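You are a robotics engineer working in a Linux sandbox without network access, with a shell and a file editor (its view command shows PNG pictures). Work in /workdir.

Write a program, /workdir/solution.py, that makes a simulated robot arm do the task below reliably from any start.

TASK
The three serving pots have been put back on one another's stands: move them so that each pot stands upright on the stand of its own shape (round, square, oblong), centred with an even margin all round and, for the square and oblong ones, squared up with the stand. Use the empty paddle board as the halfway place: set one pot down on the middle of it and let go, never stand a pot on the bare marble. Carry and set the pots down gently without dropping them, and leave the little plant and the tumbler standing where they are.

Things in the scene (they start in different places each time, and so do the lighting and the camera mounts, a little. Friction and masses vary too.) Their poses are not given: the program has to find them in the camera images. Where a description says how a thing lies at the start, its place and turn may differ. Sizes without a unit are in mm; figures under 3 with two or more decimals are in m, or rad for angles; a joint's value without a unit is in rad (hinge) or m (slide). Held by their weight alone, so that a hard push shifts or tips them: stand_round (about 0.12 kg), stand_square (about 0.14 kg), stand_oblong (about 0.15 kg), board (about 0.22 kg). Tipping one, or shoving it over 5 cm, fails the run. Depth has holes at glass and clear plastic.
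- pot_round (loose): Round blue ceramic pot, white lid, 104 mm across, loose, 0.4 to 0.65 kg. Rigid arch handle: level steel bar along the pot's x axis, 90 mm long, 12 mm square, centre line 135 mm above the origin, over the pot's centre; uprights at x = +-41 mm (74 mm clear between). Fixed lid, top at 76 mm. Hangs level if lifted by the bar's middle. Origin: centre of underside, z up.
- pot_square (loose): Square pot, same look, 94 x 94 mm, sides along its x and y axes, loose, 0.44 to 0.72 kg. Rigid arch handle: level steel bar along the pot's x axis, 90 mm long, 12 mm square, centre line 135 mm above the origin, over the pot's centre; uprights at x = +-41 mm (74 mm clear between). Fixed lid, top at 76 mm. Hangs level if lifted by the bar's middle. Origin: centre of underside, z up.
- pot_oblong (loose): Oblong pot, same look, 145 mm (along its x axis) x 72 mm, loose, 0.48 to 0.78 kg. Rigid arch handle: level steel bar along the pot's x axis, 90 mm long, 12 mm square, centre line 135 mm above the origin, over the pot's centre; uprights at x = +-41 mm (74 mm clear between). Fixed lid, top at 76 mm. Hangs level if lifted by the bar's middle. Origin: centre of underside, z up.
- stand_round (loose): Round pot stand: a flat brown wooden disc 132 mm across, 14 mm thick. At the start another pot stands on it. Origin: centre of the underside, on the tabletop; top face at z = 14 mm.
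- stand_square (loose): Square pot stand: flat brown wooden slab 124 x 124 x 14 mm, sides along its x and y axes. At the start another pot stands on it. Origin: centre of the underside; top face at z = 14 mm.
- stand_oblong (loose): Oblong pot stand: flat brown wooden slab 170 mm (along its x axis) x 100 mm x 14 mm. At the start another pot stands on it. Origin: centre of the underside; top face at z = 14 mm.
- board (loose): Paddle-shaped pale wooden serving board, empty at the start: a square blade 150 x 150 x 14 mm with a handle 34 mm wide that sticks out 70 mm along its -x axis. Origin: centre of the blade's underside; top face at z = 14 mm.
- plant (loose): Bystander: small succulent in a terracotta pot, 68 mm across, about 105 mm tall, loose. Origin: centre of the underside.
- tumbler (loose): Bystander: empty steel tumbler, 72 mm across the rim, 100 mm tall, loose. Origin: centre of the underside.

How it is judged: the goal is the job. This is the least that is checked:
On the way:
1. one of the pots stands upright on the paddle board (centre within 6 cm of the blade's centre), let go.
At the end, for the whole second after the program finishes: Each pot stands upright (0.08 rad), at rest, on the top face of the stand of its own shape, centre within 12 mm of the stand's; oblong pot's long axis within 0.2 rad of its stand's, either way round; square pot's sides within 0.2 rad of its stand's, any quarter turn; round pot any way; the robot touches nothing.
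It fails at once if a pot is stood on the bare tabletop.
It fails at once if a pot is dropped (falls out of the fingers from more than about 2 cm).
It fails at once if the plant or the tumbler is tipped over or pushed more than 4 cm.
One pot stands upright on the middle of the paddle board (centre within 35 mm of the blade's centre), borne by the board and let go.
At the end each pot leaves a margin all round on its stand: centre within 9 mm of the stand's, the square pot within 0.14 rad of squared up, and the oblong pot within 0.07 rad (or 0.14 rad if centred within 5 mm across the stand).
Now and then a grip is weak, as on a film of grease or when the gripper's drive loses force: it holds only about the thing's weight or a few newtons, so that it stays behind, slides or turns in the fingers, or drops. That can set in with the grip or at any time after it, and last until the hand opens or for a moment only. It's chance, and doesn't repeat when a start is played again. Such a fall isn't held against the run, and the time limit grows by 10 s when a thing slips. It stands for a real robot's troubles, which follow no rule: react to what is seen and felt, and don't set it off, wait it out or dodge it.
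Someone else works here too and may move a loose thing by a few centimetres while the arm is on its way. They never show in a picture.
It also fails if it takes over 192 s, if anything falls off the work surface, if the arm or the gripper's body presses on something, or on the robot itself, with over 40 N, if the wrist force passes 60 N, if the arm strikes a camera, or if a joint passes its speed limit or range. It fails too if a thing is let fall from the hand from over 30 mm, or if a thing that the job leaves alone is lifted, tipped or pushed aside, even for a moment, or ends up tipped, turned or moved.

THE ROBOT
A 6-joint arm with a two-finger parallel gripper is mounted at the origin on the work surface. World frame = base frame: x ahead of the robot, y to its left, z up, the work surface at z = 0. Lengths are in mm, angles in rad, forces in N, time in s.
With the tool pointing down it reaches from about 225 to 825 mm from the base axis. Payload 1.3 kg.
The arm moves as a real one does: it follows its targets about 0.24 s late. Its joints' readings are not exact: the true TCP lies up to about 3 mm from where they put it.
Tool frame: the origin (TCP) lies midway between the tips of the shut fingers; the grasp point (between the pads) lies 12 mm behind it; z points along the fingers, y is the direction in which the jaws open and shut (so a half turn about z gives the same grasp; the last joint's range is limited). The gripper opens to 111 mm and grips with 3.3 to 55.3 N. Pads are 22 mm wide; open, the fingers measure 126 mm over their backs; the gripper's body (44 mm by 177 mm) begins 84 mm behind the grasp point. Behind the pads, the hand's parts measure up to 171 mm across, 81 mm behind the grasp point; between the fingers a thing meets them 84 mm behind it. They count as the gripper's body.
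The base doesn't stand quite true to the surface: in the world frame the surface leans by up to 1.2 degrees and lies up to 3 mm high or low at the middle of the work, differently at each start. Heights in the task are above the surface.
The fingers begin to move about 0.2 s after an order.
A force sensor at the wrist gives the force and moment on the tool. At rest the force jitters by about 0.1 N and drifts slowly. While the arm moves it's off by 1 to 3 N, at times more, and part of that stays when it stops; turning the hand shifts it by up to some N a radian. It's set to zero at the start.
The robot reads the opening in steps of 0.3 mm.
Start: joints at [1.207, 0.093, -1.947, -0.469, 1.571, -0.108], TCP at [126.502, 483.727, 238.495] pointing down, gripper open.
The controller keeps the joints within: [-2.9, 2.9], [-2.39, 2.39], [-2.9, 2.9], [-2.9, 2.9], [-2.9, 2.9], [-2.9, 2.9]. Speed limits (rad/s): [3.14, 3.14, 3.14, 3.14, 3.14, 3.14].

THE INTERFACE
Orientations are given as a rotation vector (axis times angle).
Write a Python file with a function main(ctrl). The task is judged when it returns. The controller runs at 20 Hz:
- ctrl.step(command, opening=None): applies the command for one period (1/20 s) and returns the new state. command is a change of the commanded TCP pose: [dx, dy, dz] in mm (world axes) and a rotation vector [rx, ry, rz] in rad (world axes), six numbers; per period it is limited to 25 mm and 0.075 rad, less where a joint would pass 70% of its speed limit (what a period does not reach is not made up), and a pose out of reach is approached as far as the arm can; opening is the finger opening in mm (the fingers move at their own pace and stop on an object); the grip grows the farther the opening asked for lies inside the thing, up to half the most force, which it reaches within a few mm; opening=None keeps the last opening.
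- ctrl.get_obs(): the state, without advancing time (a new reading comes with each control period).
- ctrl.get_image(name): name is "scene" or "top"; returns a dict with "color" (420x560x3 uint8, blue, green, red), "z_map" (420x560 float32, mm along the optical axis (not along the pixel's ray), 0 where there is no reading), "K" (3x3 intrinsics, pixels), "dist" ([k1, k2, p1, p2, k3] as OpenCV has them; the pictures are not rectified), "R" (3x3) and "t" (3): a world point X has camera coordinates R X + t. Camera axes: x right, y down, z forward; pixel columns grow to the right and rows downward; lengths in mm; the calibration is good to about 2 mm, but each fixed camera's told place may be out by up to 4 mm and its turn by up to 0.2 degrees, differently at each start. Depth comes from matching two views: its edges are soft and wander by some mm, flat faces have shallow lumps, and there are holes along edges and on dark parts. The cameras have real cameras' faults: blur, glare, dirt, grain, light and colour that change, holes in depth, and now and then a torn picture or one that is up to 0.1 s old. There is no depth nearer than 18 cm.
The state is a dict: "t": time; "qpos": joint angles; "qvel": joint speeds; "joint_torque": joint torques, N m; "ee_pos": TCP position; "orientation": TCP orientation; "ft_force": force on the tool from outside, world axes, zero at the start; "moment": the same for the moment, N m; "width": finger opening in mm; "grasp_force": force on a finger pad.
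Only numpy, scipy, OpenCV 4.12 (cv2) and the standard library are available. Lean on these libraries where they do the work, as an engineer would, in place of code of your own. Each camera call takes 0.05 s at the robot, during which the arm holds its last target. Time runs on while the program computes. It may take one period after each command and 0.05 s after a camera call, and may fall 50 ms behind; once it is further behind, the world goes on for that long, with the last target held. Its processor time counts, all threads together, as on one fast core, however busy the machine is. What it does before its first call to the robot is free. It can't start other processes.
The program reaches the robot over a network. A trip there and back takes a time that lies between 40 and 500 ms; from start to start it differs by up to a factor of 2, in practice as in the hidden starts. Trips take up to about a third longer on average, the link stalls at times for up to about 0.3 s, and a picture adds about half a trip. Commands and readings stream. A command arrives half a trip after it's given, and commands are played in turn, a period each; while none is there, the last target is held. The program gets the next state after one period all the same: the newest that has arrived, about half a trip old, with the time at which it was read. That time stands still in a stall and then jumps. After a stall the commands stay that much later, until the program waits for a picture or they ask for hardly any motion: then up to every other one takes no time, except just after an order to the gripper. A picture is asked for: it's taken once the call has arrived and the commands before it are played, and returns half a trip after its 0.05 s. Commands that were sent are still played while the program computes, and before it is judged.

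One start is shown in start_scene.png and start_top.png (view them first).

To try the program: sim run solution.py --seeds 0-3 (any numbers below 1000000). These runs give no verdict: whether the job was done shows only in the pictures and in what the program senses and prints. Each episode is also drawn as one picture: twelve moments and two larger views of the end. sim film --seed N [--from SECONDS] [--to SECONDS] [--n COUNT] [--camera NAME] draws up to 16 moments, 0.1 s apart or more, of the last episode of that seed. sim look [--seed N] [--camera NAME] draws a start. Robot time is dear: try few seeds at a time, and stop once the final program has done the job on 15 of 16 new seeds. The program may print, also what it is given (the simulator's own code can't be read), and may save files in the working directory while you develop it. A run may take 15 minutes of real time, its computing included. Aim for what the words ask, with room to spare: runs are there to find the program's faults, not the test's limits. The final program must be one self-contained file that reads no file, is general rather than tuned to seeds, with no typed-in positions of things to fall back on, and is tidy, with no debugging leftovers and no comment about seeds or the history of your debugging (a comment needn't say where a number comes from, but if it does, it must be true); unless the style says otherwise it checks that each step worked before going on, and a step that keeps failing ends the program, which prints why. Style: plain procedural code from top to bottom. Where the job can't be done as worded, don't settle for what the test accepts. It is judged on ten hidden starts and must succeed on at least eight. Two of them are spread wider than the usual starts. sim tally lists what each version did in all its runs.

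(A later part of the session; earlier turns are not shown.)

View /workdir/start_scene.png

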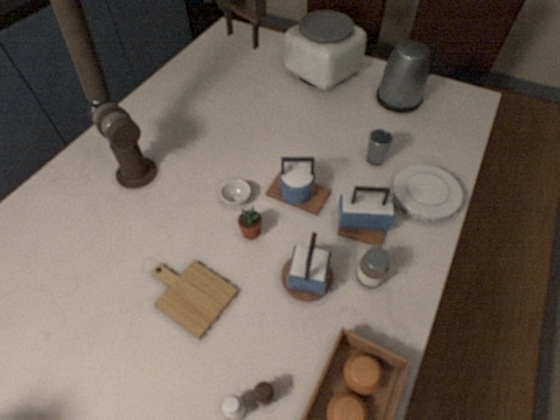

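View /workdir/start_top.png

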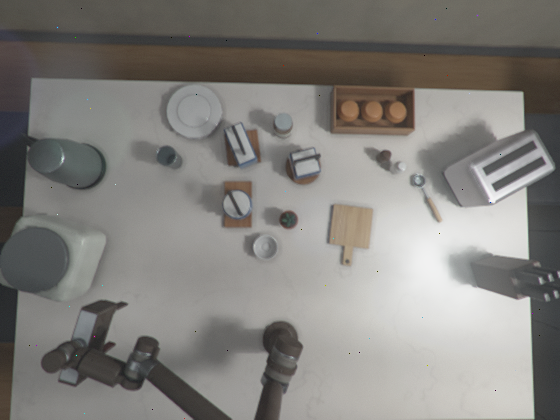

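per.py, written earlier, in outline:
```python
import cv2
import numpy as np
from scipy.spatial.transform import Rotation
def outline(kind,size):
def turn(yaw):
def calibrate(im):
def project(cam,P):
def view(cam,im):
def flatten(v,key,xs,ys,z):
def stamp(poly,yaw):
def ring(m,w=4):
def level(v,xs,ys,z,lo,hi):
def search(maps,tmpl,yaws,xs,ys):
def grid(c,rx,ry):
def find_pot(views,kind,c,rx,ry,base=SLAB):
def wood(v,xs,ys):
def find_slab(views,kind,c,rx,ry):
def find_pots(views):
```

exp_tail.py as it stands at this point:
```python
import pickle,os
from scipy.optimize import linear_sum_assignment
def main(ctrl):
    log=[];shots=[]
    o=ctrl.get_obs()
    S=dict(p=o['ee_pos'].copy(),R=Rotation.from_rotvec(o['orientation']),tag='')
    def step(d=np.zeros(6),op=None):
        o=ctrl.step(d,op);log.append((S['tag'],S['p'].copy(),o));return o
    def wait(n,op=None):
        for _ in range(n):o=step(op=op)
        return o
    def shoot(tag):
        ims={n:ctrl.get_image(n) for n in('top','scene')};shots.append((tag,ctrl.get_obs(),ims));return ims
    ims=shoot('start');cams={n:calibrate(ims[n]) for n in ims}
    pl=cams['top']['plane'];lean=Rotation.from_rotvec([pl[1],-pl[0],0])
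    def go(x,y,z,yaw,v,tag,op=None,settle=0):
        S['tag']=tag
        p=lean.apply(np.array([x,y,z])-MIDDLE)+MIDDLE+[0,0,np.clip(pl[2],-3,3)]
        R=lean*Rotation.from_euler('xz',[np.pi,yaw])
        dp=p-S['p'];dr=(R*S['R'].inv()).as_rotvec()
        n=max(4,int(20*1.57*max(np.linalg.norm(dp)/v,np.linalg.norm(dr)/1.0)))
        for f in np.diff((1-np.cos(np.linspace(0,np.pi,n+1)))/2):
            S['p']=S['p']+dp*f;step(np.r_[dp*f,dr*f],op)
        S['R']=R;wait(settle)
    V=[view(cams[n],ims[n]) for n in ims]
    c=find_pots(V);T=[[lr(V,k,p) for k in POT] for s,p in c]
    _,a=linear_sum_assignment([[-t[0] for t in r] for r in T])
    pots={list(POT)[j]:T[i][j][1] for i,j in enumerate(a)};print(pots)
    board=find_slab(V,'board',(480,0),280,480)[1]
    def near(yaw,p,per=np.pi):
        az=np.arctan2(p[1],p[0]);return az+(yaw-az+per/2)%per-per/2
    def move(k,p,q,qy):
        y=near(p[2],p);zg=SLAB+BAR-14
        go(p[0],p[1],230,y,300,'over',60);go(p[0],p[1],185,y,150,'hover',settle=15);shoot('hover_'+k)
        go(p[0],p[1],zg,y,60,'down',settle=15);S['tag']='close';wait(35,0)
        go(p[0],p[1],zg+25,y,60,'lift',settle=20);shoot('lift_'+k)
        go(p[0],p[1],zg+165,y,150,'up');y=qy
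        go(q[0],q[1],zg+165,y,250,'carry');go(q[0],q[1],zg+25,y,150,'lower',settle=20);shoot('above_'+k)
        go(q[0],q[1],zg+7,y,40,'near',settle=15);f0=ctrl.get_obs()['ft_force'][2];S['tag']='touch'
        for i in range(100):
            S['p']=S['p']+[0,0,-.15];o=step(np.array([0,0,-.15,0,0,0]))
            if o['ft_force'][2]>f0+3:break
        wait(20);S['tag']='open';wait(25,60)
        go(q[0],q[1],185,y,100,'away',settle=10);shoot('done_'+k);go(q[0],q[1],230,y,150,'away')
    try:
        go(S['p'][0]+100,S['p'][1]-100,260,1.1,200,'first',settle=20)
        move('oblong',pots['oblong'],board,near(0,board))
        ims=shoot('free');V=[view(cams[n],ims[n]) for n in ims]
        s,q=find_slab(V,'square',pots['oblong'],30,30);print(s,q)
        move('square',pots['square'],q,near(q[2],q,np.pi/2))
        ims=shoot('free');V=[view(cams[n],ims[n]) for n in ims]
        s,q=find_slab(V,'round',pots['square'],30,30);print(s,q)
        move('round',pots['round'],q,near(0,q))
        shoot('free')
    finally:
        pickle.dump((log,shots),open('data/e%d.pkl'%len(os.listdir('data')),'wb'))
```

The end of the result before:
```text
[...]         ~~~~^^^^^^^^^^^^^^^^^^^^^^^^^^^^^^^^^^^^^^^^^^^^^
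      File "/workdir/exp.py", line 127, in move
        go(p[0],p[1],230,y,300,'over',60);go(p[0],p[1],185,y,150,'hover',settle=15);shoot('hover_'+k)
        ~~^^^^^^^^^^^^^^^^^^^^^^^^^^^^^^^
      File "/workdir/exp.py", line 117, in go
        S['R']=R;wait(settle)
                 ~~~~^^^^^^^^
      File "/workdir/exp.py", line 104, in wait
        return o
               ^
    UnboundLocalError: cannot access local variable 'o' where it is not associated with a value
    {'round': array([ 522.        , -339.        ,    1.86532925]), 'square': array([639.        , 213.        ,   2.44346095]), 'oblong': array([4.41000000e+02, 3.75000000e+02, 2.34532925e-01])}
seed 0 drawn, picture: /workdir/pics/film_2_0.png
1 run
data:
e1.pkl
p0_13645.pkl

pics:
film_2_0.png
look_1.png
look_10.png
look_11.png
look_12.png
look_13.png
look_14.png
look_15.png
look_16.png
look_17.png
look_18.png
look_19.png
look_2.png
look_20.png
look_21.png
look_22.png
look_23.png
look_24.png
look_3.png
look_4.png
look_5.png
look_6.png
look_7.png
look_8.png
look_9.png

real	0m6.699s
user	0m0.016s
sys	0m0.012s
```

```bash
cd /workdir; rm data/e1.pkl; python3 - <<'E'
s=open('exp_tail.py').read()
s=s.replace("o=step(op=op)\n        return o","step(op=op)")
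open('exp_tail.py','w').write(s)
E
cat per.py exp_tail.py > exp.py; time sim run exp.py --seeds 0; ls data
```

```text
seed 0: ran (91.13 s, 0.4 s of it while the program computed)
  peaks (forces smoothed over 0.04 s; joint_speed as a share of its limit): {'wrist_N': 7.94, 'joint_speed': 0.59}
  printed:
    {'round': array([ 522.        , -339.        ,    1.86532925]), 'square': array([639.        , 213.        ,   2.44346095]), 'oblong': array([4.41000000e+02, 3.75000000e+02, 2.34532925e-01])}
    0.5978469848632812 [4.3800000e+02 3.7500000e+02 3.4906585e-01]
    0.7627992630004883 [636.         219.           1.57079633]
seed 0 drawn, picture: /workdir/pics/film_3_0.png
1 run
e1.pkl
p0_13645.pkl

real	1m28.067s
user	0m0.040s
sys	0m0.000s
```

View /workdir/pics/film_3_0.png

```bash
cd /workdir; python3 -c "import matplotlib" ; cat > pl.py <<'E'
import pickle,sys,numpy as np
log,shots=pickle.load(open(sys.argv[1],'rb'))
np.set_printoptions(suppress=True,linewidth=200)
last=None
for i,(tag,p,o) in enumerate(log[:620]):
    end=i+1==len(log) or log[i+1][0]!=tag
    if end or i%(2 if tag in('close','touch','lift','open') else 10)==0:
        print(i,tag,'%.2f'%o['t'],p.round(1),(o['ee_pos']-p).round(1),o['ft_force'].round(1),o['moment'].round(3),round(o['width'],1),round(o['grasp_force'],1),o['qpos'][[0,5]].round(2))
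E
python3 pl.py data/e1.pkl
```

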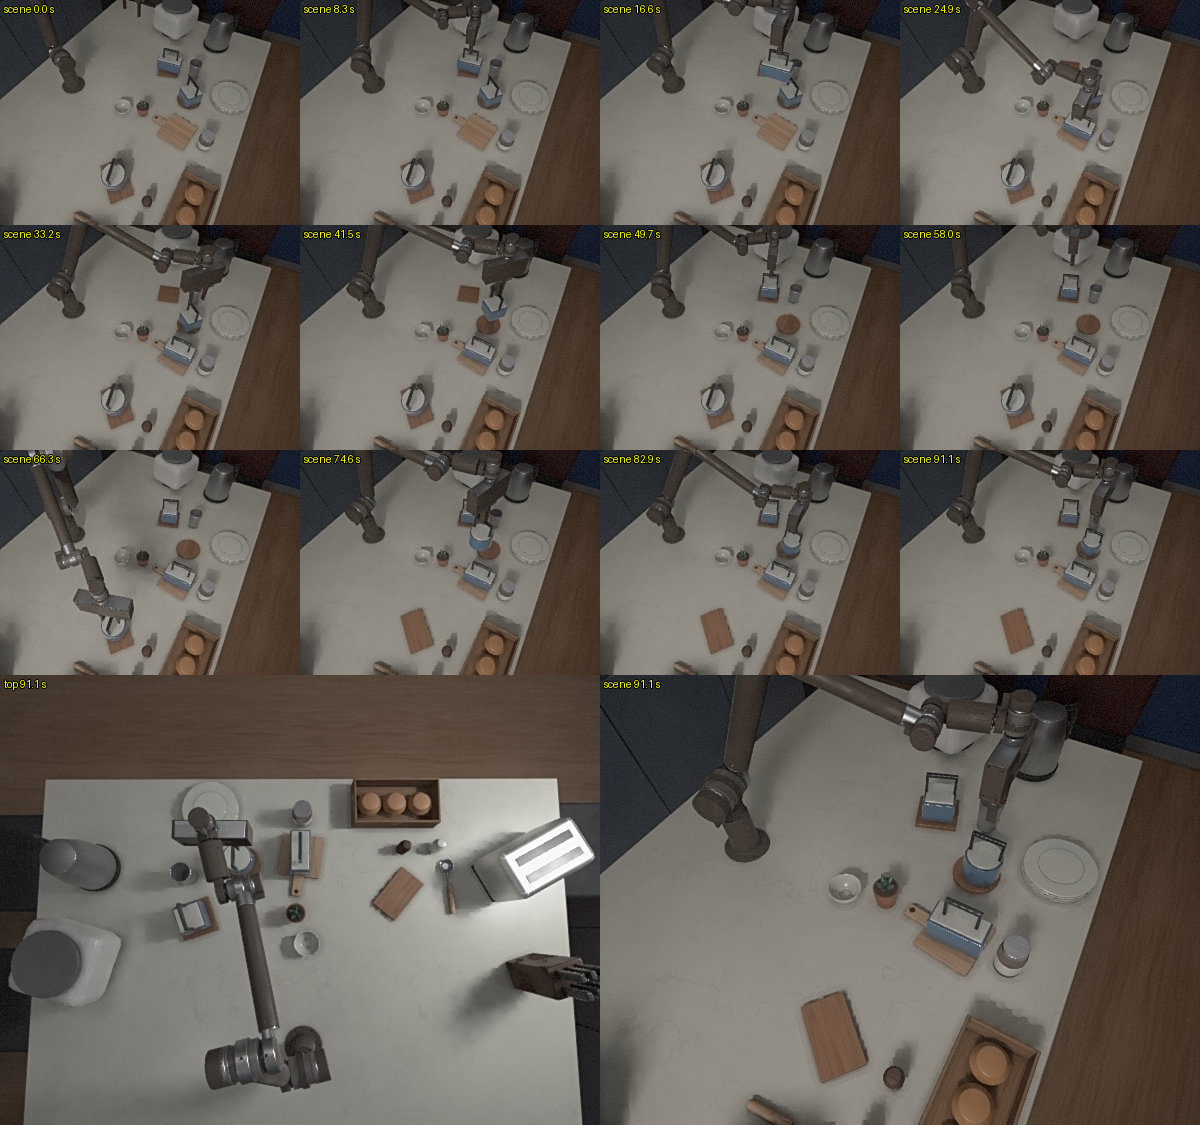

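```text
0 first 1.19 [125.5 481.2 230.9] [-0.4  0.7  0.1] [-0.2 -0.1  0.2] [ 0.003  0.004 -0.002] 111.1 0.0 [ 1.21 -0.11]
10 first 1.71 [171.6 433.7 247.8] [-46.6  47.9 -16.3] [ 0.   0.1 -0.7] [-0.005  0.012  0.002] 111.1 0.0 [ 1.21 -0.11]
20 first 2.16 [223.2 380.5 266.8] [-58.2  65.7 -13.2] [-0.5  0.4 -0.2] [-0.014  0.011 -0.003] 111.1 0.0 [ 1.1  -0.13]
30 first 2.71 [225.1 378.6 267.5] [1.5 5.2 6.9] [ 1.4 -0.8  0.1] [-0.109 -0.109 -0.01 ] 111.1 0.0 [ 0.92 -0.18]
40 first 3.18 [225.1 378.6 267.5] [1.7 1.9 7.8] [ 0.2 -0.  -0.2] [-0.029  0.014 -0.001] 111.1 0.0 [ 0.91 -0.19]
42 first 3.31 [225.1 378.6 267.5] [1.5 2.  7.8] [ 0.3  0.  -0.1] [-0.025  0.012 -0.004] 111.1 0.0 [ 0.91 -0.19]
50 over 3.67 [268.6 377.3 261.4] [-42.2   3.4  13.9] [ 0.3  0.  -0. ] [-0.029  0.008 -0.002] 111.1 0.0 [ 0.91 -0.19]
60 over 4.20 [387.  373.9 244.9] [-125.5    5.7   24.3] [ 0.4 -0.6  0.7] [-0.033  0.029 -0.002] 61.5 0.0 [ 0.85 -0.1 ]
69 over 4.64 [441.  372.3 237.4] [-82.4   5.4  18.3] [ 1.5 -0.4  0. ] [-0.044 -0.009 -0.008] 59.9 0.0 [0.7  0.14]
70 hover 4.71 [441.  372.3 236. ] [-67.4   4.8  17.5] [ 0.5 -1.1  0.4] [-0.038 -0.009 -0.013] 59.9 0.0 [0.69 0.19]
80 hover 5.17 [441.  372.8 192.4] [-0.7 -2.3 51.7] [ 0.8 -1.4  0.4] [-0.061 -0.03  -0.008] 59.9 0.0 [0.61 0.36]
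90 hover 5.70 [441.  372.8 192.4] [ 1.   3.9 12. ] [ 0.7 -0.7  0.1] [-0.05  -0.004 -0.013] 59.9 0.0 [0.61 0.38]
93 hover 5.83 [441.  372.8 192.4] [1.3 3.2 9.6] [ 0.9 -0.7 -0. ] [-0.038 -0.003 -0.01 ] 59.9 0.0 [0.61 0.38]
100 down 7.22 [441.  372.9 184. ] [ 1.6  1.8 16.2] [ 0.8 -0.7  0.1] [-0.04  -0.003 -0.009] 59.9 0.0 [0.61 0.38]
110 down 7.69 [441.  373.2 155.8] [ 1.6  1.7 37.1] [ 1.  -0.4  0.4] [-0.038 -0.013 -0.009] 59.9 0.0 [0.61 0.38]
120 down 8.21 [441.  373.4 142.4] [ 1.7  1.6 23.1] [ 0.4 -0.5  0.6] [-0.046  0.001 -0.012] 59.9 0.0 [0.61 0.38]
130 down 8.72 [441.  373.4 142.4] [1.9 1.6 8.5] [ 1.1 -0.7  0.2] [-0.048 -0.005 -0.01 ] 59.9 0.0 [0.61 0.38]
134 down 8.92 [441.  373.4 142.4] [1.9 1.6 8. ] [ 0.7 -0.8  0.2] [-0.038 -0.009 -0.011] 59.9 0.0 [0.61 0.38]
136 close 9.02 [441.  373.4 142.4] [1.9 1.6 7.9] [ 0.9 -0.7  0.3] [-0.045 -0.009 -0.01 ] 59.9 0.0 [0.61 0.38]
138 close 9.11 [441.  373.4 142.4] [1.9 1.6 7.9] [ 0.7 -0.9  0.3] [-0.043 -0.009 -0.004] 59.9 0.0 [0.61 0.38]
140 close 9.21 [441.  373.4 142.4] [1.8 1.7 7.9] [ 0.6 -1.1  0.1] [-0.048 -0.003 -0.014] 59.9 0.0 [0.61 0.38]
142 close 9.32 [441.  373.4 142.4] [1.2 2.4 7.8] [ 0.9 -0.8  0. ] [-0.041 -0.006 -0.004] 59.9 0.0 [0.61 0.38]
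144 close 9.42 [441.  373.4 142.4] [1.1 2.6 7.8] [ 1.  -0.7  0.1] [-0.043 -0.002 -0.014] 59.9 0.0 [0.61 0.38]
146 close 9.45 [441.  373.4 142.4] [1.1 2.6 7.8] [ 1.  -0.7  0.1] [-0.043 -0.002 -0.011] 59.0 0.0 [0.61 0.38]
148 close 9.60 [441.  373.4 142.4] [1.  2.7 7.8] [ 1.  -0.8  0.3] [-0.046 -0.001 -0.012] 39.0 0.0 [0.61 0.38]
150 close 9.69 [441.  373.4 142.4] [1.  2.7 7.8] [ 1.1 -0.5  0.2] [-0.047 -0.003 -0.006] 24.3 0.0 [0.61 0.38]
152 close 9.82 [441.  373.4 142.4] [0.4 3.4 7.8] [ 0.5 -1.4  0.8] [-0.156  0.127  0.09 ] 11.9 27.6 [0.61 0.37]
154 close 9.92 [441.  373.4 142.4] [0.4 3.5 7.8] [ 1.  -0.8  0.3] [-0.064  0.    -0.006] 11.9 27.5 [0.61 0.37]
156 close 10.00 [441.  373.4 142.4] [0.4 3.4 7.8] [ 1.1 -0.8  0.3] [-0.056  0.009 -0.005] 11.9 27.5 [0.61 0.37]
158 close 10.07 [441.  373.4 142.4] [0.5 3.4 7.8] [ 0.7 -0.8  0.5] [-0.067  0.008 -0.009] 11.9 27.5 [0.61 0.37]
160 close 10.17 [441.  373.4 142.4] [0.4 3.5 7.8] [ 0.7 -0.7  0.4] [-0.064  0.001 -0.007] 11.9 27.5 [0.61 0.37]
162 close 10.29 [441.  373.4 142.4] [0.4 3.4 7.7] [ 1.  -1.   0.3] [-0.07  0.02 -0.01] 11.9 27.5 [0.61 0.37]
164 close 10.39 [441.  373.4 142.4] [0.5 3.4 7.8] [ 1.  -0.7 -0. ] [-0.071  0.027 -0.005] 11.9 27.5 [0.61 0.37]
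166 close 10.50 [441.  373.4 142.4] [0.4 3.5 7.8] [ 1.  -0.7  0.5] [-0.063  0.026 -0.004] 11.9 27.5 [0.61 0.37]
168 close 10.61 [441.  373.4 142.4] [0.5 3.4 7.8] [ 0.8 -0.9  0.2] [-0.075  0.03  -0.004] 11.9 27.5 [0.61 0.37]
169 close 10.66 [441.  373.4 142.4] [0.4 3.5 7.8] [ 1.2 -1.   0.4] [-0.068  0.016 -0.01 ] 11.9 27.5 [0.61 0.37]
170 lift 10.71 [441.  373.4 142.8] [0.4 3.4 7.4] [ 0.9 -0.8  0.2] [-0.073  0.021 -0.006] 11.9 27.5 [0.61 0.37]
172 lift 10.82 [441.  373.4 145.5] [0.4 3.5 4.7] [ 0.9 -0.7  0.2] [-0.07   0.017 -0.008] 11.9 27.5 [0.61 0.37]
174 lift 10.92 [441.  373.3 150.5] [ 0.4  3.6 -0.3] [ 1.  -0.8  0.4] [-0.074  0.02  -0.005] 11.9 27.5 [0.61 0.37]
176 lift 10.99 [441.  373.2 156.4] [ 0.4  3.6 -6.2] [ 0.8 -0.6  0.2] [-0.073  0.017 -0.003] 11.9 27.5 [0.61 0.37]
178 lift 11.11 [441.  373.2 162. ] [  0.5   3.7 -11.8] [ 0.7 -0.7  0.3] [-0.071  0.023 -0.003] 11.9 27.5 [0.61 0.37]
180 lift 11.21 [441.  373.1 166. ] [  0.4   3.7 -15.8] [ 0.8 -0.5  0.2] [-0.031  0.038 -0.004] 11.9 27.5 [0.61 0.37]
182 lift 11.32 [441.  373.1 167.4] [  0.2   3.4 -17.2] [1.3 0.1 1.6] [ 0.204 -0.14  -0.009] 11.9 27.5 [0.61 0.38]
184 lift 11.42 [441.  373.1 167.4] [ -1.3   1.4 -17.2] [ 1.4 -0.8 -1.9] [ 0.201 -0.213 -0.014] 11.9 27.6 [0.61 0.38]
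186 lift 11.52 [441.  373.1 167.4] [ -3.4  -0.6 -15.7] [ 0.5 -0.9 -5.5] [-0.096  0.067 -0.007] 11.9 27.6 [0.61 0.38]
188 lift 11.61 [441.  373.1 167.4] [ -2.7  -0.8 -10.1] [ 0.3 -1.1 -5.9] [-0.054 -0.012 -0.003] 11.9 27.6 [0.61 0.38]
190 lift 11.70 [441.  373.1 167.4] [-0.   1.1 -1.2] [ 1.  -0.9 -4.2] [ 0.006 -0.083 -0.007] 11.9 27.6 [0.61 0.38]
192 lift 11.80 [441.  373.1 167.4] [0.6 2.  3.9] [ 1.1 -0.5 -4.3] [-0.02  -0.011 -0.013] 11.9 27.6 [0.61 0.38]
194 lift 11.92 [441.  373.1 167.4] [0.3 1.8 5.3] [ 1.1 -0.9 -5. ] [-0.057  0.028 -0.01 ] 11.9 27.6 [0.61 0.38]
196 lift 12.01 [441.  373.1 167.4] [0.7 1.8 6.4] [ 1.  -1.1 -5.3] [-0.059 -0.006 -0.012] 11.9 27.6 [0.61 0.38]
198 lift 12.11 [441.  373.1 167.4] [0.9 2.2 7.1] [ 1.  -0.8 -5. ] [-0.036 -0.    -0.014] 11.9 27.6 [0.61 0.38]
200 lift 12.13 [441.  373.1 167.4] [0.8 2.3 7.2] [ 0.8 -0.7 -5.2] [-0.03   0.017 -0.015] 11.9 27.6 [0.61 0.38]
202 lift 12.23 [441.  373.1 167.4] [1.  2.2 7.4] [ 1.  -0.6 -5. ] [-0.059  0.005 -0.005] 11.9 27.6 [0.61 0.38]
210 up 13.65 [441.  372.8 192.1] [  1.4   2.4 -16.9] [ 0.8 -0.5 -5.1] [-0.036  0.022 -0.009] 11.9 27.6 [0.61 0.38]
220 up 14.16 [441.  372.  263.3] [  1.4   2.8 -66. ] [ 0.9 -0.4 -5.3] [-0.055  0.016 -0.01 ] 11.9 27.6 [0.61 0.38]
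230 up 14.66 [441.  371.5 307. ] [  1.7   2.7 -45.1] [ 0.4 -0.8 -5.1] [-0.055  0.001 -0.01 ] 11.9 27.6 [0.61 0.38]
231 up 14.71 [441.  371.4 307.4] [  1.8   2.7 -38.5] [ 0.9 -0.7 -4.8] [-0.045  0.012 -0.006] 11.9 27.6 [0.61 0.38]
240 carry 15.17 [455.9 346.7 307.1] [-13.3  26.8   4.2] [ 0.5 -0.4 -4.6] [-0.048  0.013 -0.006] 11.9 27.6 [0.61 0.38]
250 carry 15.66 [502.2 269.8 306.2] [-46.3  84.6  11.5] [ 1.3 -0.7 -5.5] [-0.007  0.047 -0.012] 11.9 27.6 [0.57 0.35]
260 carry 16.16 [564.9 165.5 305. ] [-67.4 117.3  10.1] [ 0.9 -0.4 -4.9] [-0.001  0.005 -0.012] 11.9 27.6 [0.42 0.25]
270 carry 16.67 [623.4  68.4 303.8] [-66.9 110.6  11.8] [ 0.8 -0.4 -4.2] [-0.047  0.016 -0.013] 11.9 27.6 [0.22 0.11]
280 carry 17.09 [658.4  10.2 303.1] [-50.9  82.1  10.9] [ 1.2 -1.2 -4.8] [-0.06  -0.005 -0.013] 11.2 27.6 [0.06 0.01]
285 carry 17.41 [663.    2.5 303. ] [-23.3  40.    9.2] [ 1.  -1.  -5.6] [-0.055  0.007 -0.009] 11.2 27.6 [-0.02 -0.04]
290 lower 17.66 [663.    2.6 293. ] [-7.  13.6 17.9] [ 0.8 -0.4 -4.8] [-0.058 -0.024 -0.016] 11.2 27.6 [-0.06 -0.06]
300 lower 18.15 [663.    3.3 229.2] [ 3.2  4.2 79.2] [ 0.7 -1.1 -4.2] [-0.054  0.042 -0.01 ] 11.2 27.6 [-0.07 -0.08]
310 lower 18.67 [663.    4.  169.5] [ 2.2  0.7 78.5] [ 0.7 -1.4 -5.4] [-0.034  0.026 -0.005] 11.2 27.6 [-0.08 -0.08]
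320 lower 19.12 [663.    4.1 163. ] [ 2.   3.1 25.2] [ 0.7 -1.4 -4.9] [-0.05  -0.004 -0.016] 11.2 27.6 [-0.07 -0.08]
330 lower 19.68 [663.    4.1 163. ] [1.7 2.8 8.4] [ 0.9 -1.  -5. ] [-0.035  0.012 -0.013] 11.2 27.6 [-0.07 -0.07]
334 lower 19.87 [663.    4.1 163. ] [1.6 2.2 8.1] [ 0.9 -1.3 -4.8] [-0.048  0.006 -0.008] 11.2 27.6 [-0.08 -0.07]
340 near 21.21 [663.    4.2 156. ] [ 1.5  1.5 14.8] [ 0.8 -0.9 -5. ] [-0.051  0.009 -0.014] 11.2 27.6 [-0.08 -0.07]
350 near 21.73 [663.    4.3 145. ] [ 1.6  1.4 20. ] [ 1.2 -1.  -4.5] [-0.059 -0.024 -0.012] 11.2 27.6 [-0.08 -0.07]
360 near 22.15 [663.    4.3 145. ] [1.4 1.6 8.7] [ 0.7 -0.8 -5.1] [-0.052  0.016 -0.014] 11.2 27.6 [-0.08 -0.07]
363 near 22.32 [663.    4.3 145. ] [1.6 1.6 8.2] [ 0.9 -0.8 -4.7] [-0.05  -0.004 -0.013] 11.2 27.6 [-0.08 -0.07]
364 touch 22.42 [663.    4.3 144.9] [1.5 1.7 8.2] [ 0.9 -0.9 -4.8] [-0.047  0.01  -0.011] 11.2 27.6 [-0.08 -0.07]
366 touch 22.52 [663.    4.3 144.6] [1.5 1.6 8.4] [ 0.8 -0.6 -4.8] [-0.044  0.01  -0.015] 11.2 27.6 [-0.08 -0.07]
368 touch 22.61 [663.    4.3 144.3] [1.5 1.6 8.6] [ 0.7 -0.8 -4.9] [-0.053  0.005 -0.01 ] 11.2 27.6 [-0.08 -0.07]
370 touch 22.68 [663.    4.3 144. ] [1.5 1.6 8.9] [ 1.2 -0.8 -5. ] [-0.048  0.004 -0.012] 11.2 27.6 [-0.08 -0.07]
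372 touch 22.82 [663.    4.3 143.7] [1.5 1.7 9.2] [ 1.2 -0.6 -5.2] [-0.052  0.007 -0.011] 11.2 27.6 [-0.08 -0.07]
374 touch 22.92 [663.    4.3 143.4] [1.5 1.6 9.3] [ 0.9 -0.9 -4.8] [-0.047  0.007 -0.016] 11.2 27.6 [-0.08 -0.07]
376 touch 23.00 [663.    4.3 143.1] [1.5 1.6 9.4] [ 0.9 -1.  -4.9] [-0.051  0.008 -0.011] 11.2 27.6 [-0.08 -0.07]
378 touch 23.11 [663.    4.3 142.8] [1.5 1.7 9.5] [ 0.9 -0.9 -4.8] [-0.051  0.002 -0.006] 11.2 27.6 [-0.08 -0.07]
380 touch 23.22 [663.    4.3 142.5] [1.5 1.6 9.4] [ 0.8 -0.7 -4.9] [-0.048  0.014 -0.01 ] 11.2 27.6 [-0.08 -0.07]
382 touch 23.31 [663.    4.3 142.2] [1.5 1.6 9.5] [ 0.9 -0.7 -4.9] [-0.045  0.008 -0.014] 11.2 27.6 [-0.08 -0.07]
384 touch 23.41 [663.    4.3 141.9] [1.5 1.7 9.5] [ 0.8 -0.9 -4.8] [-0.05   0.011 -0.016] 11.2 27.6 [-0.08 -0.07]
386 touch 23.48 [663.    4.3 141.6] [1.5 1.7 9.6] [ 1.  -1.2 -4.8] [-0.043 -0.005 -0.013] 11.2 27.6 [-0.08 -0.07]
388 touch 23.58 [663.    4.3 141.3] [1.6 1.7 9.7] [ 1.2 -0.8 -4.8] [-0.048  0.013 -0.011] 11.2 27.6 [-0.08 -0.07]
390 touch 23.70 [663.    4.3 141. ] [1.7 1.7 9.9] [ 1.  -0.9 -4. ] [-0.046  0.011 -0.013] 11.2 27.6 [-0.08 -0.07]
392 touch 23.81 [663.    4.3 140.7] [ 1.8  1.7 10. ] [ 1.  -0.8 -3.9] [-0.05   0.014 -0.013] 11.2 27.6 [-0.08 -0.07]
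394 touch 23.89 [663.    4.3 140.4] [ 1.8  1.7 10.1] [ 1.2 -0.8 -3.9] [-0.05   0.012 -0.005] 11.2 27.6 [-0.08 -0.07]
396 touch 24.02 [663.    4.3 140.1] [ 1.9  1.7 10.3] [ 0.2 -0.7 -2.8] [-0.045  0.151 -0.019] 11.2 27.6 [-0.08 -0.07]
398 touch 24.06 [663.    4.3 139.8] [ 2.   1.7 10.6] [ 0.4 -1.1 -2.6] [-0.099  0.156 -0.014] 11.2 27.6 [-0.07 -0.07]
400 touch 24.06 [663.    4.3 139.5] [ 2.   1.7 10.9] [ 0.4 -1.1 -2.6] [-0.099  0.156 -0.014] 11.2 27.6 [-0.07 -0.07]
402 touch 24.31 [663.    4.3 139.2] [ 2.4  1.9 11.2] [-0.2 -1.3 -0.2] [-0.094  0.253 -0.008] 11.2 27.6 [-0.07 -0.07]
404 touch 24.42 [663.    4.3 139.2] [ 2.5  1.9 11.2] [-0.3 -1.2  1.1] [-0.101  0.298 -0.008] 11.2 27.7 [-0.07 -0.07]
406 touch 24.49 [663.    4.3 139.2] [ 2.6  1.9 11.2] [-0.3 -1.2  1.9] [-0.105  0.329 -0.01 ] 11.2 27.7 [-0.07 -0.07]
408 touch 24.59 [663.    4.3 139.2] [ 2.7  1.9 11.2] [-0.6 -1.2  3.4] [-0.102  0.375 -0.004] 11.2 27.7 [-0.07 -0.07]
410 touch 24.68 [663.    4.3 139.2] [ 2.8  1.9 11.2] [-0.6 -1.2  4.1] [-0.101  0.423 -0.011] 11.2 27.7 [-0.07 -0.07]
412 touch 24.77 [663.    4.3 139.2] [ 2.9  1.9 11.1] [-1.5 -1.1  5.6] [-0.094  0.477 -0.01 ] 11.2 27.7 [-0.07 -0.07]
414 touch 24.87 [663.    4.3 139.2] [ 3.1  1.9 11.2] [-1.4 -1.3  6. ] [-0.094  0.508 -0.009] 11.2 27.7 [-0.07 -0.07]
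416 touch 25.02 [663.    4.3 139.2] [ 3.2  2.  11.1] [-1.6 -0.9  6.6] [-0.086  0.522 -0.008] 11.2 27.7 [-0.07 -0.07]
418 touch 25.11 [663.    4.3 139.2] [ 3.3  2.  11.1] [-1.6 -1.2  6.2] [-0.082  0.527 -0.005] 11.2 27.7 [-0.07 -0.07]
420 touch 25.18 [663.    4.3 139.2] [ 3.3  1.9 11.1] [-1.6 -1.2  6.5] [-0.086  0.528 -0.006] 11.2 27.7 [-0.07 -0.07]
422 touch 25.31 [663.    4.3 139.2] [ 3.3  1.9 11.1] [-1.4 -1.2  6.8] [-0.089  0.524 -0.009] 11.2 27.7 [-0.07 -0.07]
424 open 25.39 [663.    4.3 139.2] [ 3.3  2.  11.1] [-1.6 -1.2  6.5] [-0.084  0.532 -0.005] 11.2 27.7 [-0.07 -0.07]
426 open 25.52 [663.    4.3 139.2] [ 3.3  2.  11.2] [-1.4 -1.1  6.4] [-0.091  0.527 -0.009] 11.2 27.7 [-0.07 -0.07]
428 open 25.61 [663.    4.3 139.2] [ 3.3  1.9 11.1] [-1.4 -1.2  6.5] [-0.085  0.526 -0.008] 11.2 27.7 [-0.07 -0.07]
430 open 25.70 [663.    4.3 139.2] [ 3.3  1.9 11.1] [-1.6 -1.3  6.7] [-0.087  0.534 -0.004] 11.2 27.7 [-0.07 -0.07]
432 open 25.78 [663.    4.3 139.2] [ 3.3  1.9 11.1] [-1.3 -1.   6.5] [-0.082  0.53  -0.004] 11.2 27.7 [-0.07 -0.07]
434 open 25.78 [663.    4.3 139.2] [ 3.3  1.9 11.1] [-1.3 -1.   6.5] [-0.082  0.53  -0.004] 11.2 27.7 [-0.07 -0.07]
436 open 26.02 [663.    4.3 139.2] [1.2 2.4 6.5] [ 0.9 -1.1  0.7] [-0.05  -0.012 -0.011] 40.2 0.0 [-0.07 -0.07]
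438 open 26.12 [663.    4.3 139.2] [0.9 2.3 6. ] [ 0.9 -1.2  0.1] [-0.051 -0.012 -0.008] 55.2 0.0 [-0.07 -0.07]
440 open 26.22 [663.    4.3 139.2] [0.9 2.3 6.1] [ 0.7 -0.8 -0.2] [-0.054 -0.012 -0.014] 59.6 0.0 [-0.07 -0.07]
442 open 26.28 [663.    4.3 139.2] [1.  2.2 6.1] [ 0.8 -0.9  0. ] [-0.054 -0.009 -0.009] 59.9 0.0 [-0.07 -0.07]
444 open 26.42 [663.    4.3 139.2] [0.9 2.2 5.9] [ 0.9 -1.1 -0.2] [-0.051  0.003 -0.014] 59.9 0.0 [-0.07 -0.07]
446 open 26.52 [663.    4.3 139.2] [1.1 2.2 6.2] [ 0.8 -0.8  0.3] [-0.042 -0.008 -0.012] 59.9 0.0 [-0.07 -0.07]
447 open 26.57 [663.    4.3 139.2] [0.9 2.3 5.9] [ 1.  -1.  -0.1] [-0.05   0.    -0.012] 59.9 0.0 [-0.07 -0.07]
450 away 26.66 [663.    4.3 143.8] [1.1 2.2 1.6] [ 1.  -0.8  0.6] [-0.054 -0.006 -0.013] 59.9 0.0 [-0.07 -0.07]
460 away 27.19 [663.    3.8 185.9] [ -2.    2.9 -42.7] [ 0.6 -1.   0.5] [-0.042 -0.013 -0.01 ] 59.9 0.0 [-0.07 -0.07]
470 away 27.72 [663.    3.8 188. ] [ 1.5  2.6 -7.1] [ 0.9 -0.7 -0. ] [-0.047 -0.011 -0.011] 59.9 0.0 [-0.07 -0.07]
480 away 29.37 [663.    3.3 231.7] [  1.5   2.4 -35.8] [ 1.  -1.   0.2] [-0.053 -0.01  -0.009] 59.9 0.0 [-0.08 -0.07]
481 away 29.38 [663.    3.3 233. ] [  1.5   2.4 -37.2] [ 0.9 -1.   0. ] [-0.054 -0.011 -0.018] 59.9 0.0 [-0.08 -0.07]
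490 over 30.88 [653.7  83.8 234. ] [ 10.8 -78.7   6.8] [ 1.  -0.9  0.3] [-0.056 -0.007 -0.009] 59.9 0.0 [-0.08 -0.08]
500 over 31.43 [639.6 205.7 235.4] [  19.8 -128.3   10.2] [ 0.7 -2.3  0.5] [-0.067 -0.021 -0.013] 59.9 0.0 [0.04 0.32]
502 over 31.48 [639.  210.3 235.5] [  17.6 -116.     9.7] [ 0.2 -1.5  1.2] [-0.057 -0.02  -0.022] 59.9 0.0 [0.06 0.4 ]
510 hover 31.82 [639.  210.8 191.8] [  4.6 -24.5  59. ] [ 1.4 -1.4  0.2] [-0.074  0.012 -0.028] 59.9 0.0 [0.2  0.82]
520 hover 32.42 [639.  210.8 190.5] [ 2.3  1.6 24.7] [ 0.4 -1.9  0.3] [-0.064 -0.007 -0.019] 59.9 0.0 [0.24 0.94]
526 hover 32.72 [639.  210.8 190.5] [1.7 2.1 9.5] [ 0.7 -1.7  0.3] [-0.067 -0.008 -0.02 ] 59.9 0.0 [0.24 0.94]
530 down 33.92 [639.  210.8 187.6] [ 1.5  2.  10.7] [ 0.5 -2.   0.4] [-0.063 -0.003 -0.024] 59.9 0.0 [0.24 0.94]
540 down 34.39 [639.  211.1 162.5] [ 1.5  1.7 34.1] [ 0.4 -1.9  0.3] [-0.072 -0.    -0.015] 59.9 0.0 [0.24 0.94]
550 down 34.95 [639.  211.4 141.2] [ 1.7  1.5 34.9] [ 0.8 -2.   0.4] [-0.068 -0.011 -0.017] 59.9 0.0 [0.24 0.94]
560 down 35.43 [639.  211.4 140.5] [ 1.4  2.2 12.3] [ 0.8 -2.1  0.2] [-0.073  0.001 -0.021] 59.9 0.0 [0.25 0.94]
567 down 35.81 [639.  211.4 140.5] [1.5 2.2 8.2] [ 0.9 -1.6  0.3] [-0.071 -0.001 -0.02 ] 59.9 0.0 [0.25 0.94]
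568 close 35.86 [639.  211.4 140.5] [1.5 2.2 8.1] [ 0.6 -1.9  0.2] [-0.071  0.001 -0.015] 59.9 0.0 [0.25 0.94]
570 close 35.96 [639.  211.4 140.5] [1.5 2.2 8. ] [ 0.7 -1.7  0.2] [-0.069 -0.004 -0.013] 59.9 0.0 [0.25 0.94]
572 close 36.06 [639.  211.4 140.5] [1.5 2.2 7.9] [ 0.7 -1.8  0.3] [-0.075 -0.    -0.019] 59.9 0.0 [0.25 0.94]
574 close 36.16 [639.  211.4 140.5] [1.5 2.2 7.9] [ 0.6 -1.8  0.4] [-0.076 -0.001 -0.023] 59.9 0.0 [0.25 0.94]
576 close 36.25 [639.  211.4 140.5] [1.4 2.2 7.9] [ 0.8 -1.8  0.5] [-0.071 -0.007 -0.015] 59.9 0.0 [0.25 0.94]
578 close 36.35 [639.  211.4 140.5] [1.4 2.2 7.8] [ 0.6 -2.1  0.4] [-0.073 -0.005 -0.019] 58.0 0.0 [0.25 0.94]
580 close 36.46 [639.  211.4 140.5] [1.4 2.2 7.8] [ 0.8 -1.9  0.5] [-0.069 -0.006 -0.019] 44.0 0.0 [0.25 0.94]
582 close 36.52 [639.  211.4 140.5] [1.4 2.2 7.8] [ 0.6 -1.8  0.4] [-0.072 -0.008 -0.019] 33.7 0.0 [0.25 0.94]
584 close 36.62 [639.  211.4 140.5] [1.4 2.2 7.8] [ 0.5 -1.8  0.1] [-0.066 -0.001 -0.027] 17.8 0.0 [0.25 0.94]
586 close 36.76 [639.  211.4 140.5] [1.6 1.2 7.7] [ 0.7 -1.9  0.7] [-0.102  0.106 -0.018] 11.9 27.5 [0.24 0.94]
588 close 36.86 [639.  211.4 140.5] [1.6 1.2 7.7] [ 1.  -1.9  0.2] [-0.067 -0.043 -0.028] 11.9 27.5 [0.25 0.94]
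590 close 36.96 [639.  211.4 140.5] [1.6 1.2 7.7] [ 1.1 -1.7  0.4] [-0.08  -0.012 -0.025] 11.9 27.5 [0.25 0.94]
592 close 37.06 [639.  211.4 140.5] [1.6 1.2 7.7] [ 1.3 -1.7  0. ] [-0.077 -0.02  -0.026] 11.9 27.5 [0.25 0.94]
594 close 37.15 [639.  211.4 140.5] [1.6 1.2 7.7] [ 1.  -2.   0.3] [-0.077 -0.029 -0.027] 11.9 27.5 [0.25 0.94]
596 close 37.26 [639.  211.4 140.5] [1.6 1.2 7.7] [ 1.2 -1.8  0.4] [-0.08  -0.025 -0.026] 11.9 27.5 [0.25 0.94]
598 close 37.36 [639.  211.4 140.5] [1.6 1.2 7.7] [ 1.2 -1.8  0. ] [-0.079 -0.025 -0.027] 11.9 27.5 [0.25 0.94]
600 close 37.46 [639.  211.4 140.5] [1.6 1.2 7.7] [ 1.1 -1.9  0.4] [-0.079 -0.022 -0.027] 11.9 27.5 [0.25 0.94]
602 close 37.56 [639.  211.4 140.5] [1.6 1.2 7.7] [ 1.1 -1.7  0.2] [-0.076 -0.02  -0.026] 11.9 27.5 [0.25 0.94]
604 lift 37.66 [639.  211.4 141.9] [1.6 1.2 6.3] [ 1.1 -2.1  0.1] [-0.079 -0.023 -0.032] 11.9 27.5 [0.25 0.94]
606 lift 37.71 [639.  211.3 145.9] [1.6 1.2 2.3] [ 1.1 -1.8  0.1] [-0.08  -0.021 -0.019] 11.9 27.5 [0.25 0.94]
608 lift 37.80 [639.  211.3 151.5] [ 1.6  1.3 -3.3] [ 1.  -1.8 -0. ] [-0.074 -0.024 -0.03 ] 11.9 27.5 [0.25 0.94]
610 lift 37.95 [639.  211.2 157.4] [ 1.6  1.4 -9.2] [ 1.1 -1.8  0.4] [-0.077 -0.016 -0.026] 11.9 27.5 [0.25 0.94]
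612 lift 38.03 [639.  211.1 162.3] [  1.6   1.4 -14.2] [ 1.1 -1.8 -0.1] [-0.071 -0.019 -0.026] 11.9 27.5 [0.25 0.94]
614 lift 38.12 [639.  211.1 165.1] [  1.6   1.5 -17. ] [ 0.9 -2.  -0.1] [-0.078 -0.023 -0.007] 11.9 27.5 [0.25 0.94]
616 lift 38.23 [639.  211.1 165.5] [  0.8   1.4 -17.3] [ 2.  -1.9  2.2] [-0.015 -0.312 -0.022] 11.9 27.5 [0.25 0.94]
618 lift 38.33 [639.  211.1 165.5] [ -1.    1.  -17.3] [ 2.1 -1.6 -2. ] [ 0.012 -0.371 -0.026] 11.9 27.6 [0.24 0.94]
Traceback (most recent call last):
  File "<string>", line 1, in <module>
    import matplotlib
ModuleNotFoundError: No module named 'matplotlib'
```

```bash
cd /workdir; cat > a3.py <<'E'
from per import *
import pickle
np.set_printoptions(suppress=True,linewidth=200)
log,shots=pickle.load(open('data/e1.pkl','rb'))
for i,(tag,p,o) in enumerate(log[:-1]):
    if log[i+1][0]!=tag and tag in('close','lift','near','touch','carry'):print(tag,o['ee_pos'].round(1),o['ft_force'].round(1),o['moment'].round(3),round(o['width'],1))
print([ (round(o['t'],2),round(o['width'],1),round(o['grasp_force'],1),round(o['ft_force'][2],1)) for _,_,o in log[268:284]])
cams={n:calibrate(shots[0][2][n]) for n in('top','scene')}
cols=[]
for tag,o,ims in shots:
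    if tag in('start','free') or tag[:4]=='lift':continue
    col=[]
    for n in cams:
        v=view(cams[n],ims[n]);u=project(cams[n],np.r_[o['ee_pos'][:2],70]).astype(int)
        s=(slice(max(0,u[1]-50),max(0,u[1]-50)+100),slice(u[0]-50,u[0]+50))
        h=cv2.applyColorMap(np.clip(np.nan_to_num(v['height'])*255/300+10,0,255).astype(np.uint8),cv2.COLORMAP_TURBO);h[np.isnan(v['height'])]=0
        col+= [cv2.resize(a[s],(330,330),interpolation=cv2.INTER_CUBIC) for a in (np.clip(v['color']*190,0,255).astype(np.uint8),h)]
    cols.append(np.hstack(col))
cv2.imwrite('v.png',np.vstack(cols[:5]));cv2.imwrite('v2.png',np.vstack(cols[5:]))
E
python3 a3.py
```

View /workdir/v.png

View /workdir/v2.png

```text
close [441.4 376.9 150.2] [ 1.2 -1.   0.4] [-0.068  0.016 -0.01 ] 11.9
lift [442.  375.3 174.8] [ 1.  -0.6 -5. ] [-0.059  0.005 -0.005] 11.9
carry [639.7  42.4 312.2] [ 1.  -1.  -5.6] [-0.055  0.007 -0.009] 11.2
near [664.6   6.  153.2] [ 0.9 -0.8 -4.7] [-0.05  -0.004 -0.013] 11.2
touch [666.3   6.3 150.3] [-1.4 -1.2  6.8] [-0.089  0.524 -0.009] 11.2
close [640.6 212.6 148.1] [ 1.1 -1.7  0.2] [-0.076 -0.02  -0.026] 11.9
lift [640.  214.1 173. ] [ 0.5 -1.4 -6.7] [-0.032  0.021 -0.012] 11.9
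carry [500.  326.9 319. ] [ 0.7 -1.2 -5.7] [ 0.034  0.095 -0.01 ] 11.9
near [439.6 375.3 157.5] [ 0.6 -0.7 -6.7] [-0.044  0.008 -0.01 ] 11.9
touch [441.1 376.4 150.4] [-1.2 -2.1  5.9] [-0.366  0.522 -0.002] 11.9
close [ 521.5 -340.9  141.7] [ 0.3 -2.5 -0.4] [-0.153 -0.041 -0.05 ] 11.9
lift [ 525.3 -335.8  166.4] [ 0.2 -1.8 -5.5] [ 0.06  -0.066 -0.022] 11.9
carry [628.  168.9 313. ] [ 0.8 -1.1 -5.6] [-0.057 -0.01  -0.015] 11.9
near [637.5 219.1 156. ] [ 1.  -0.9 -5.4] [-0.059  0.021 -0.016] 11.9
touch [639.  219.9 147.5] [-0.9 -0.3  5.8] [-0.117  0.398 -0.029] 11.9
[(16.56, 11.9, 27.6, np.float64(-5.1)), (16.62, 11.9, 27.6, np.float64(-5.2)), (16.67, 11.9, 27.6, np.float64(-4.2)), (16.69, 11.9, 27.6, np.float64(-4.9)), (16.74, 11.9, 27.6, np.float64(-5.0)), (16.79, 11.9, 27.6, np.float64(-5.2)), (16.87, 11.9, 27.6, np.float64(-4.9)), (16.92, 11.9, 27.6, np.float64(-5.3)), (16.97, 11.9, 27.6, np.float64(-3.9)), (17.01, 11.5, 27.6, np.float64(-4.8)), (17.01, 11.5, 27.6, np.float64(-4.8)), (17.04, 11.2, 27.6, np.float64(-4.7)), (17.09, 11.2, 27.6, np.float64(-4.8)), (17.22, 11.2, 27.6, np.float64(-5.2)), (17.24, 11.2, 27.6, np.float64(-4.6)), (17.29, 11.2, 27.6, np.float64(-4.8))]
```

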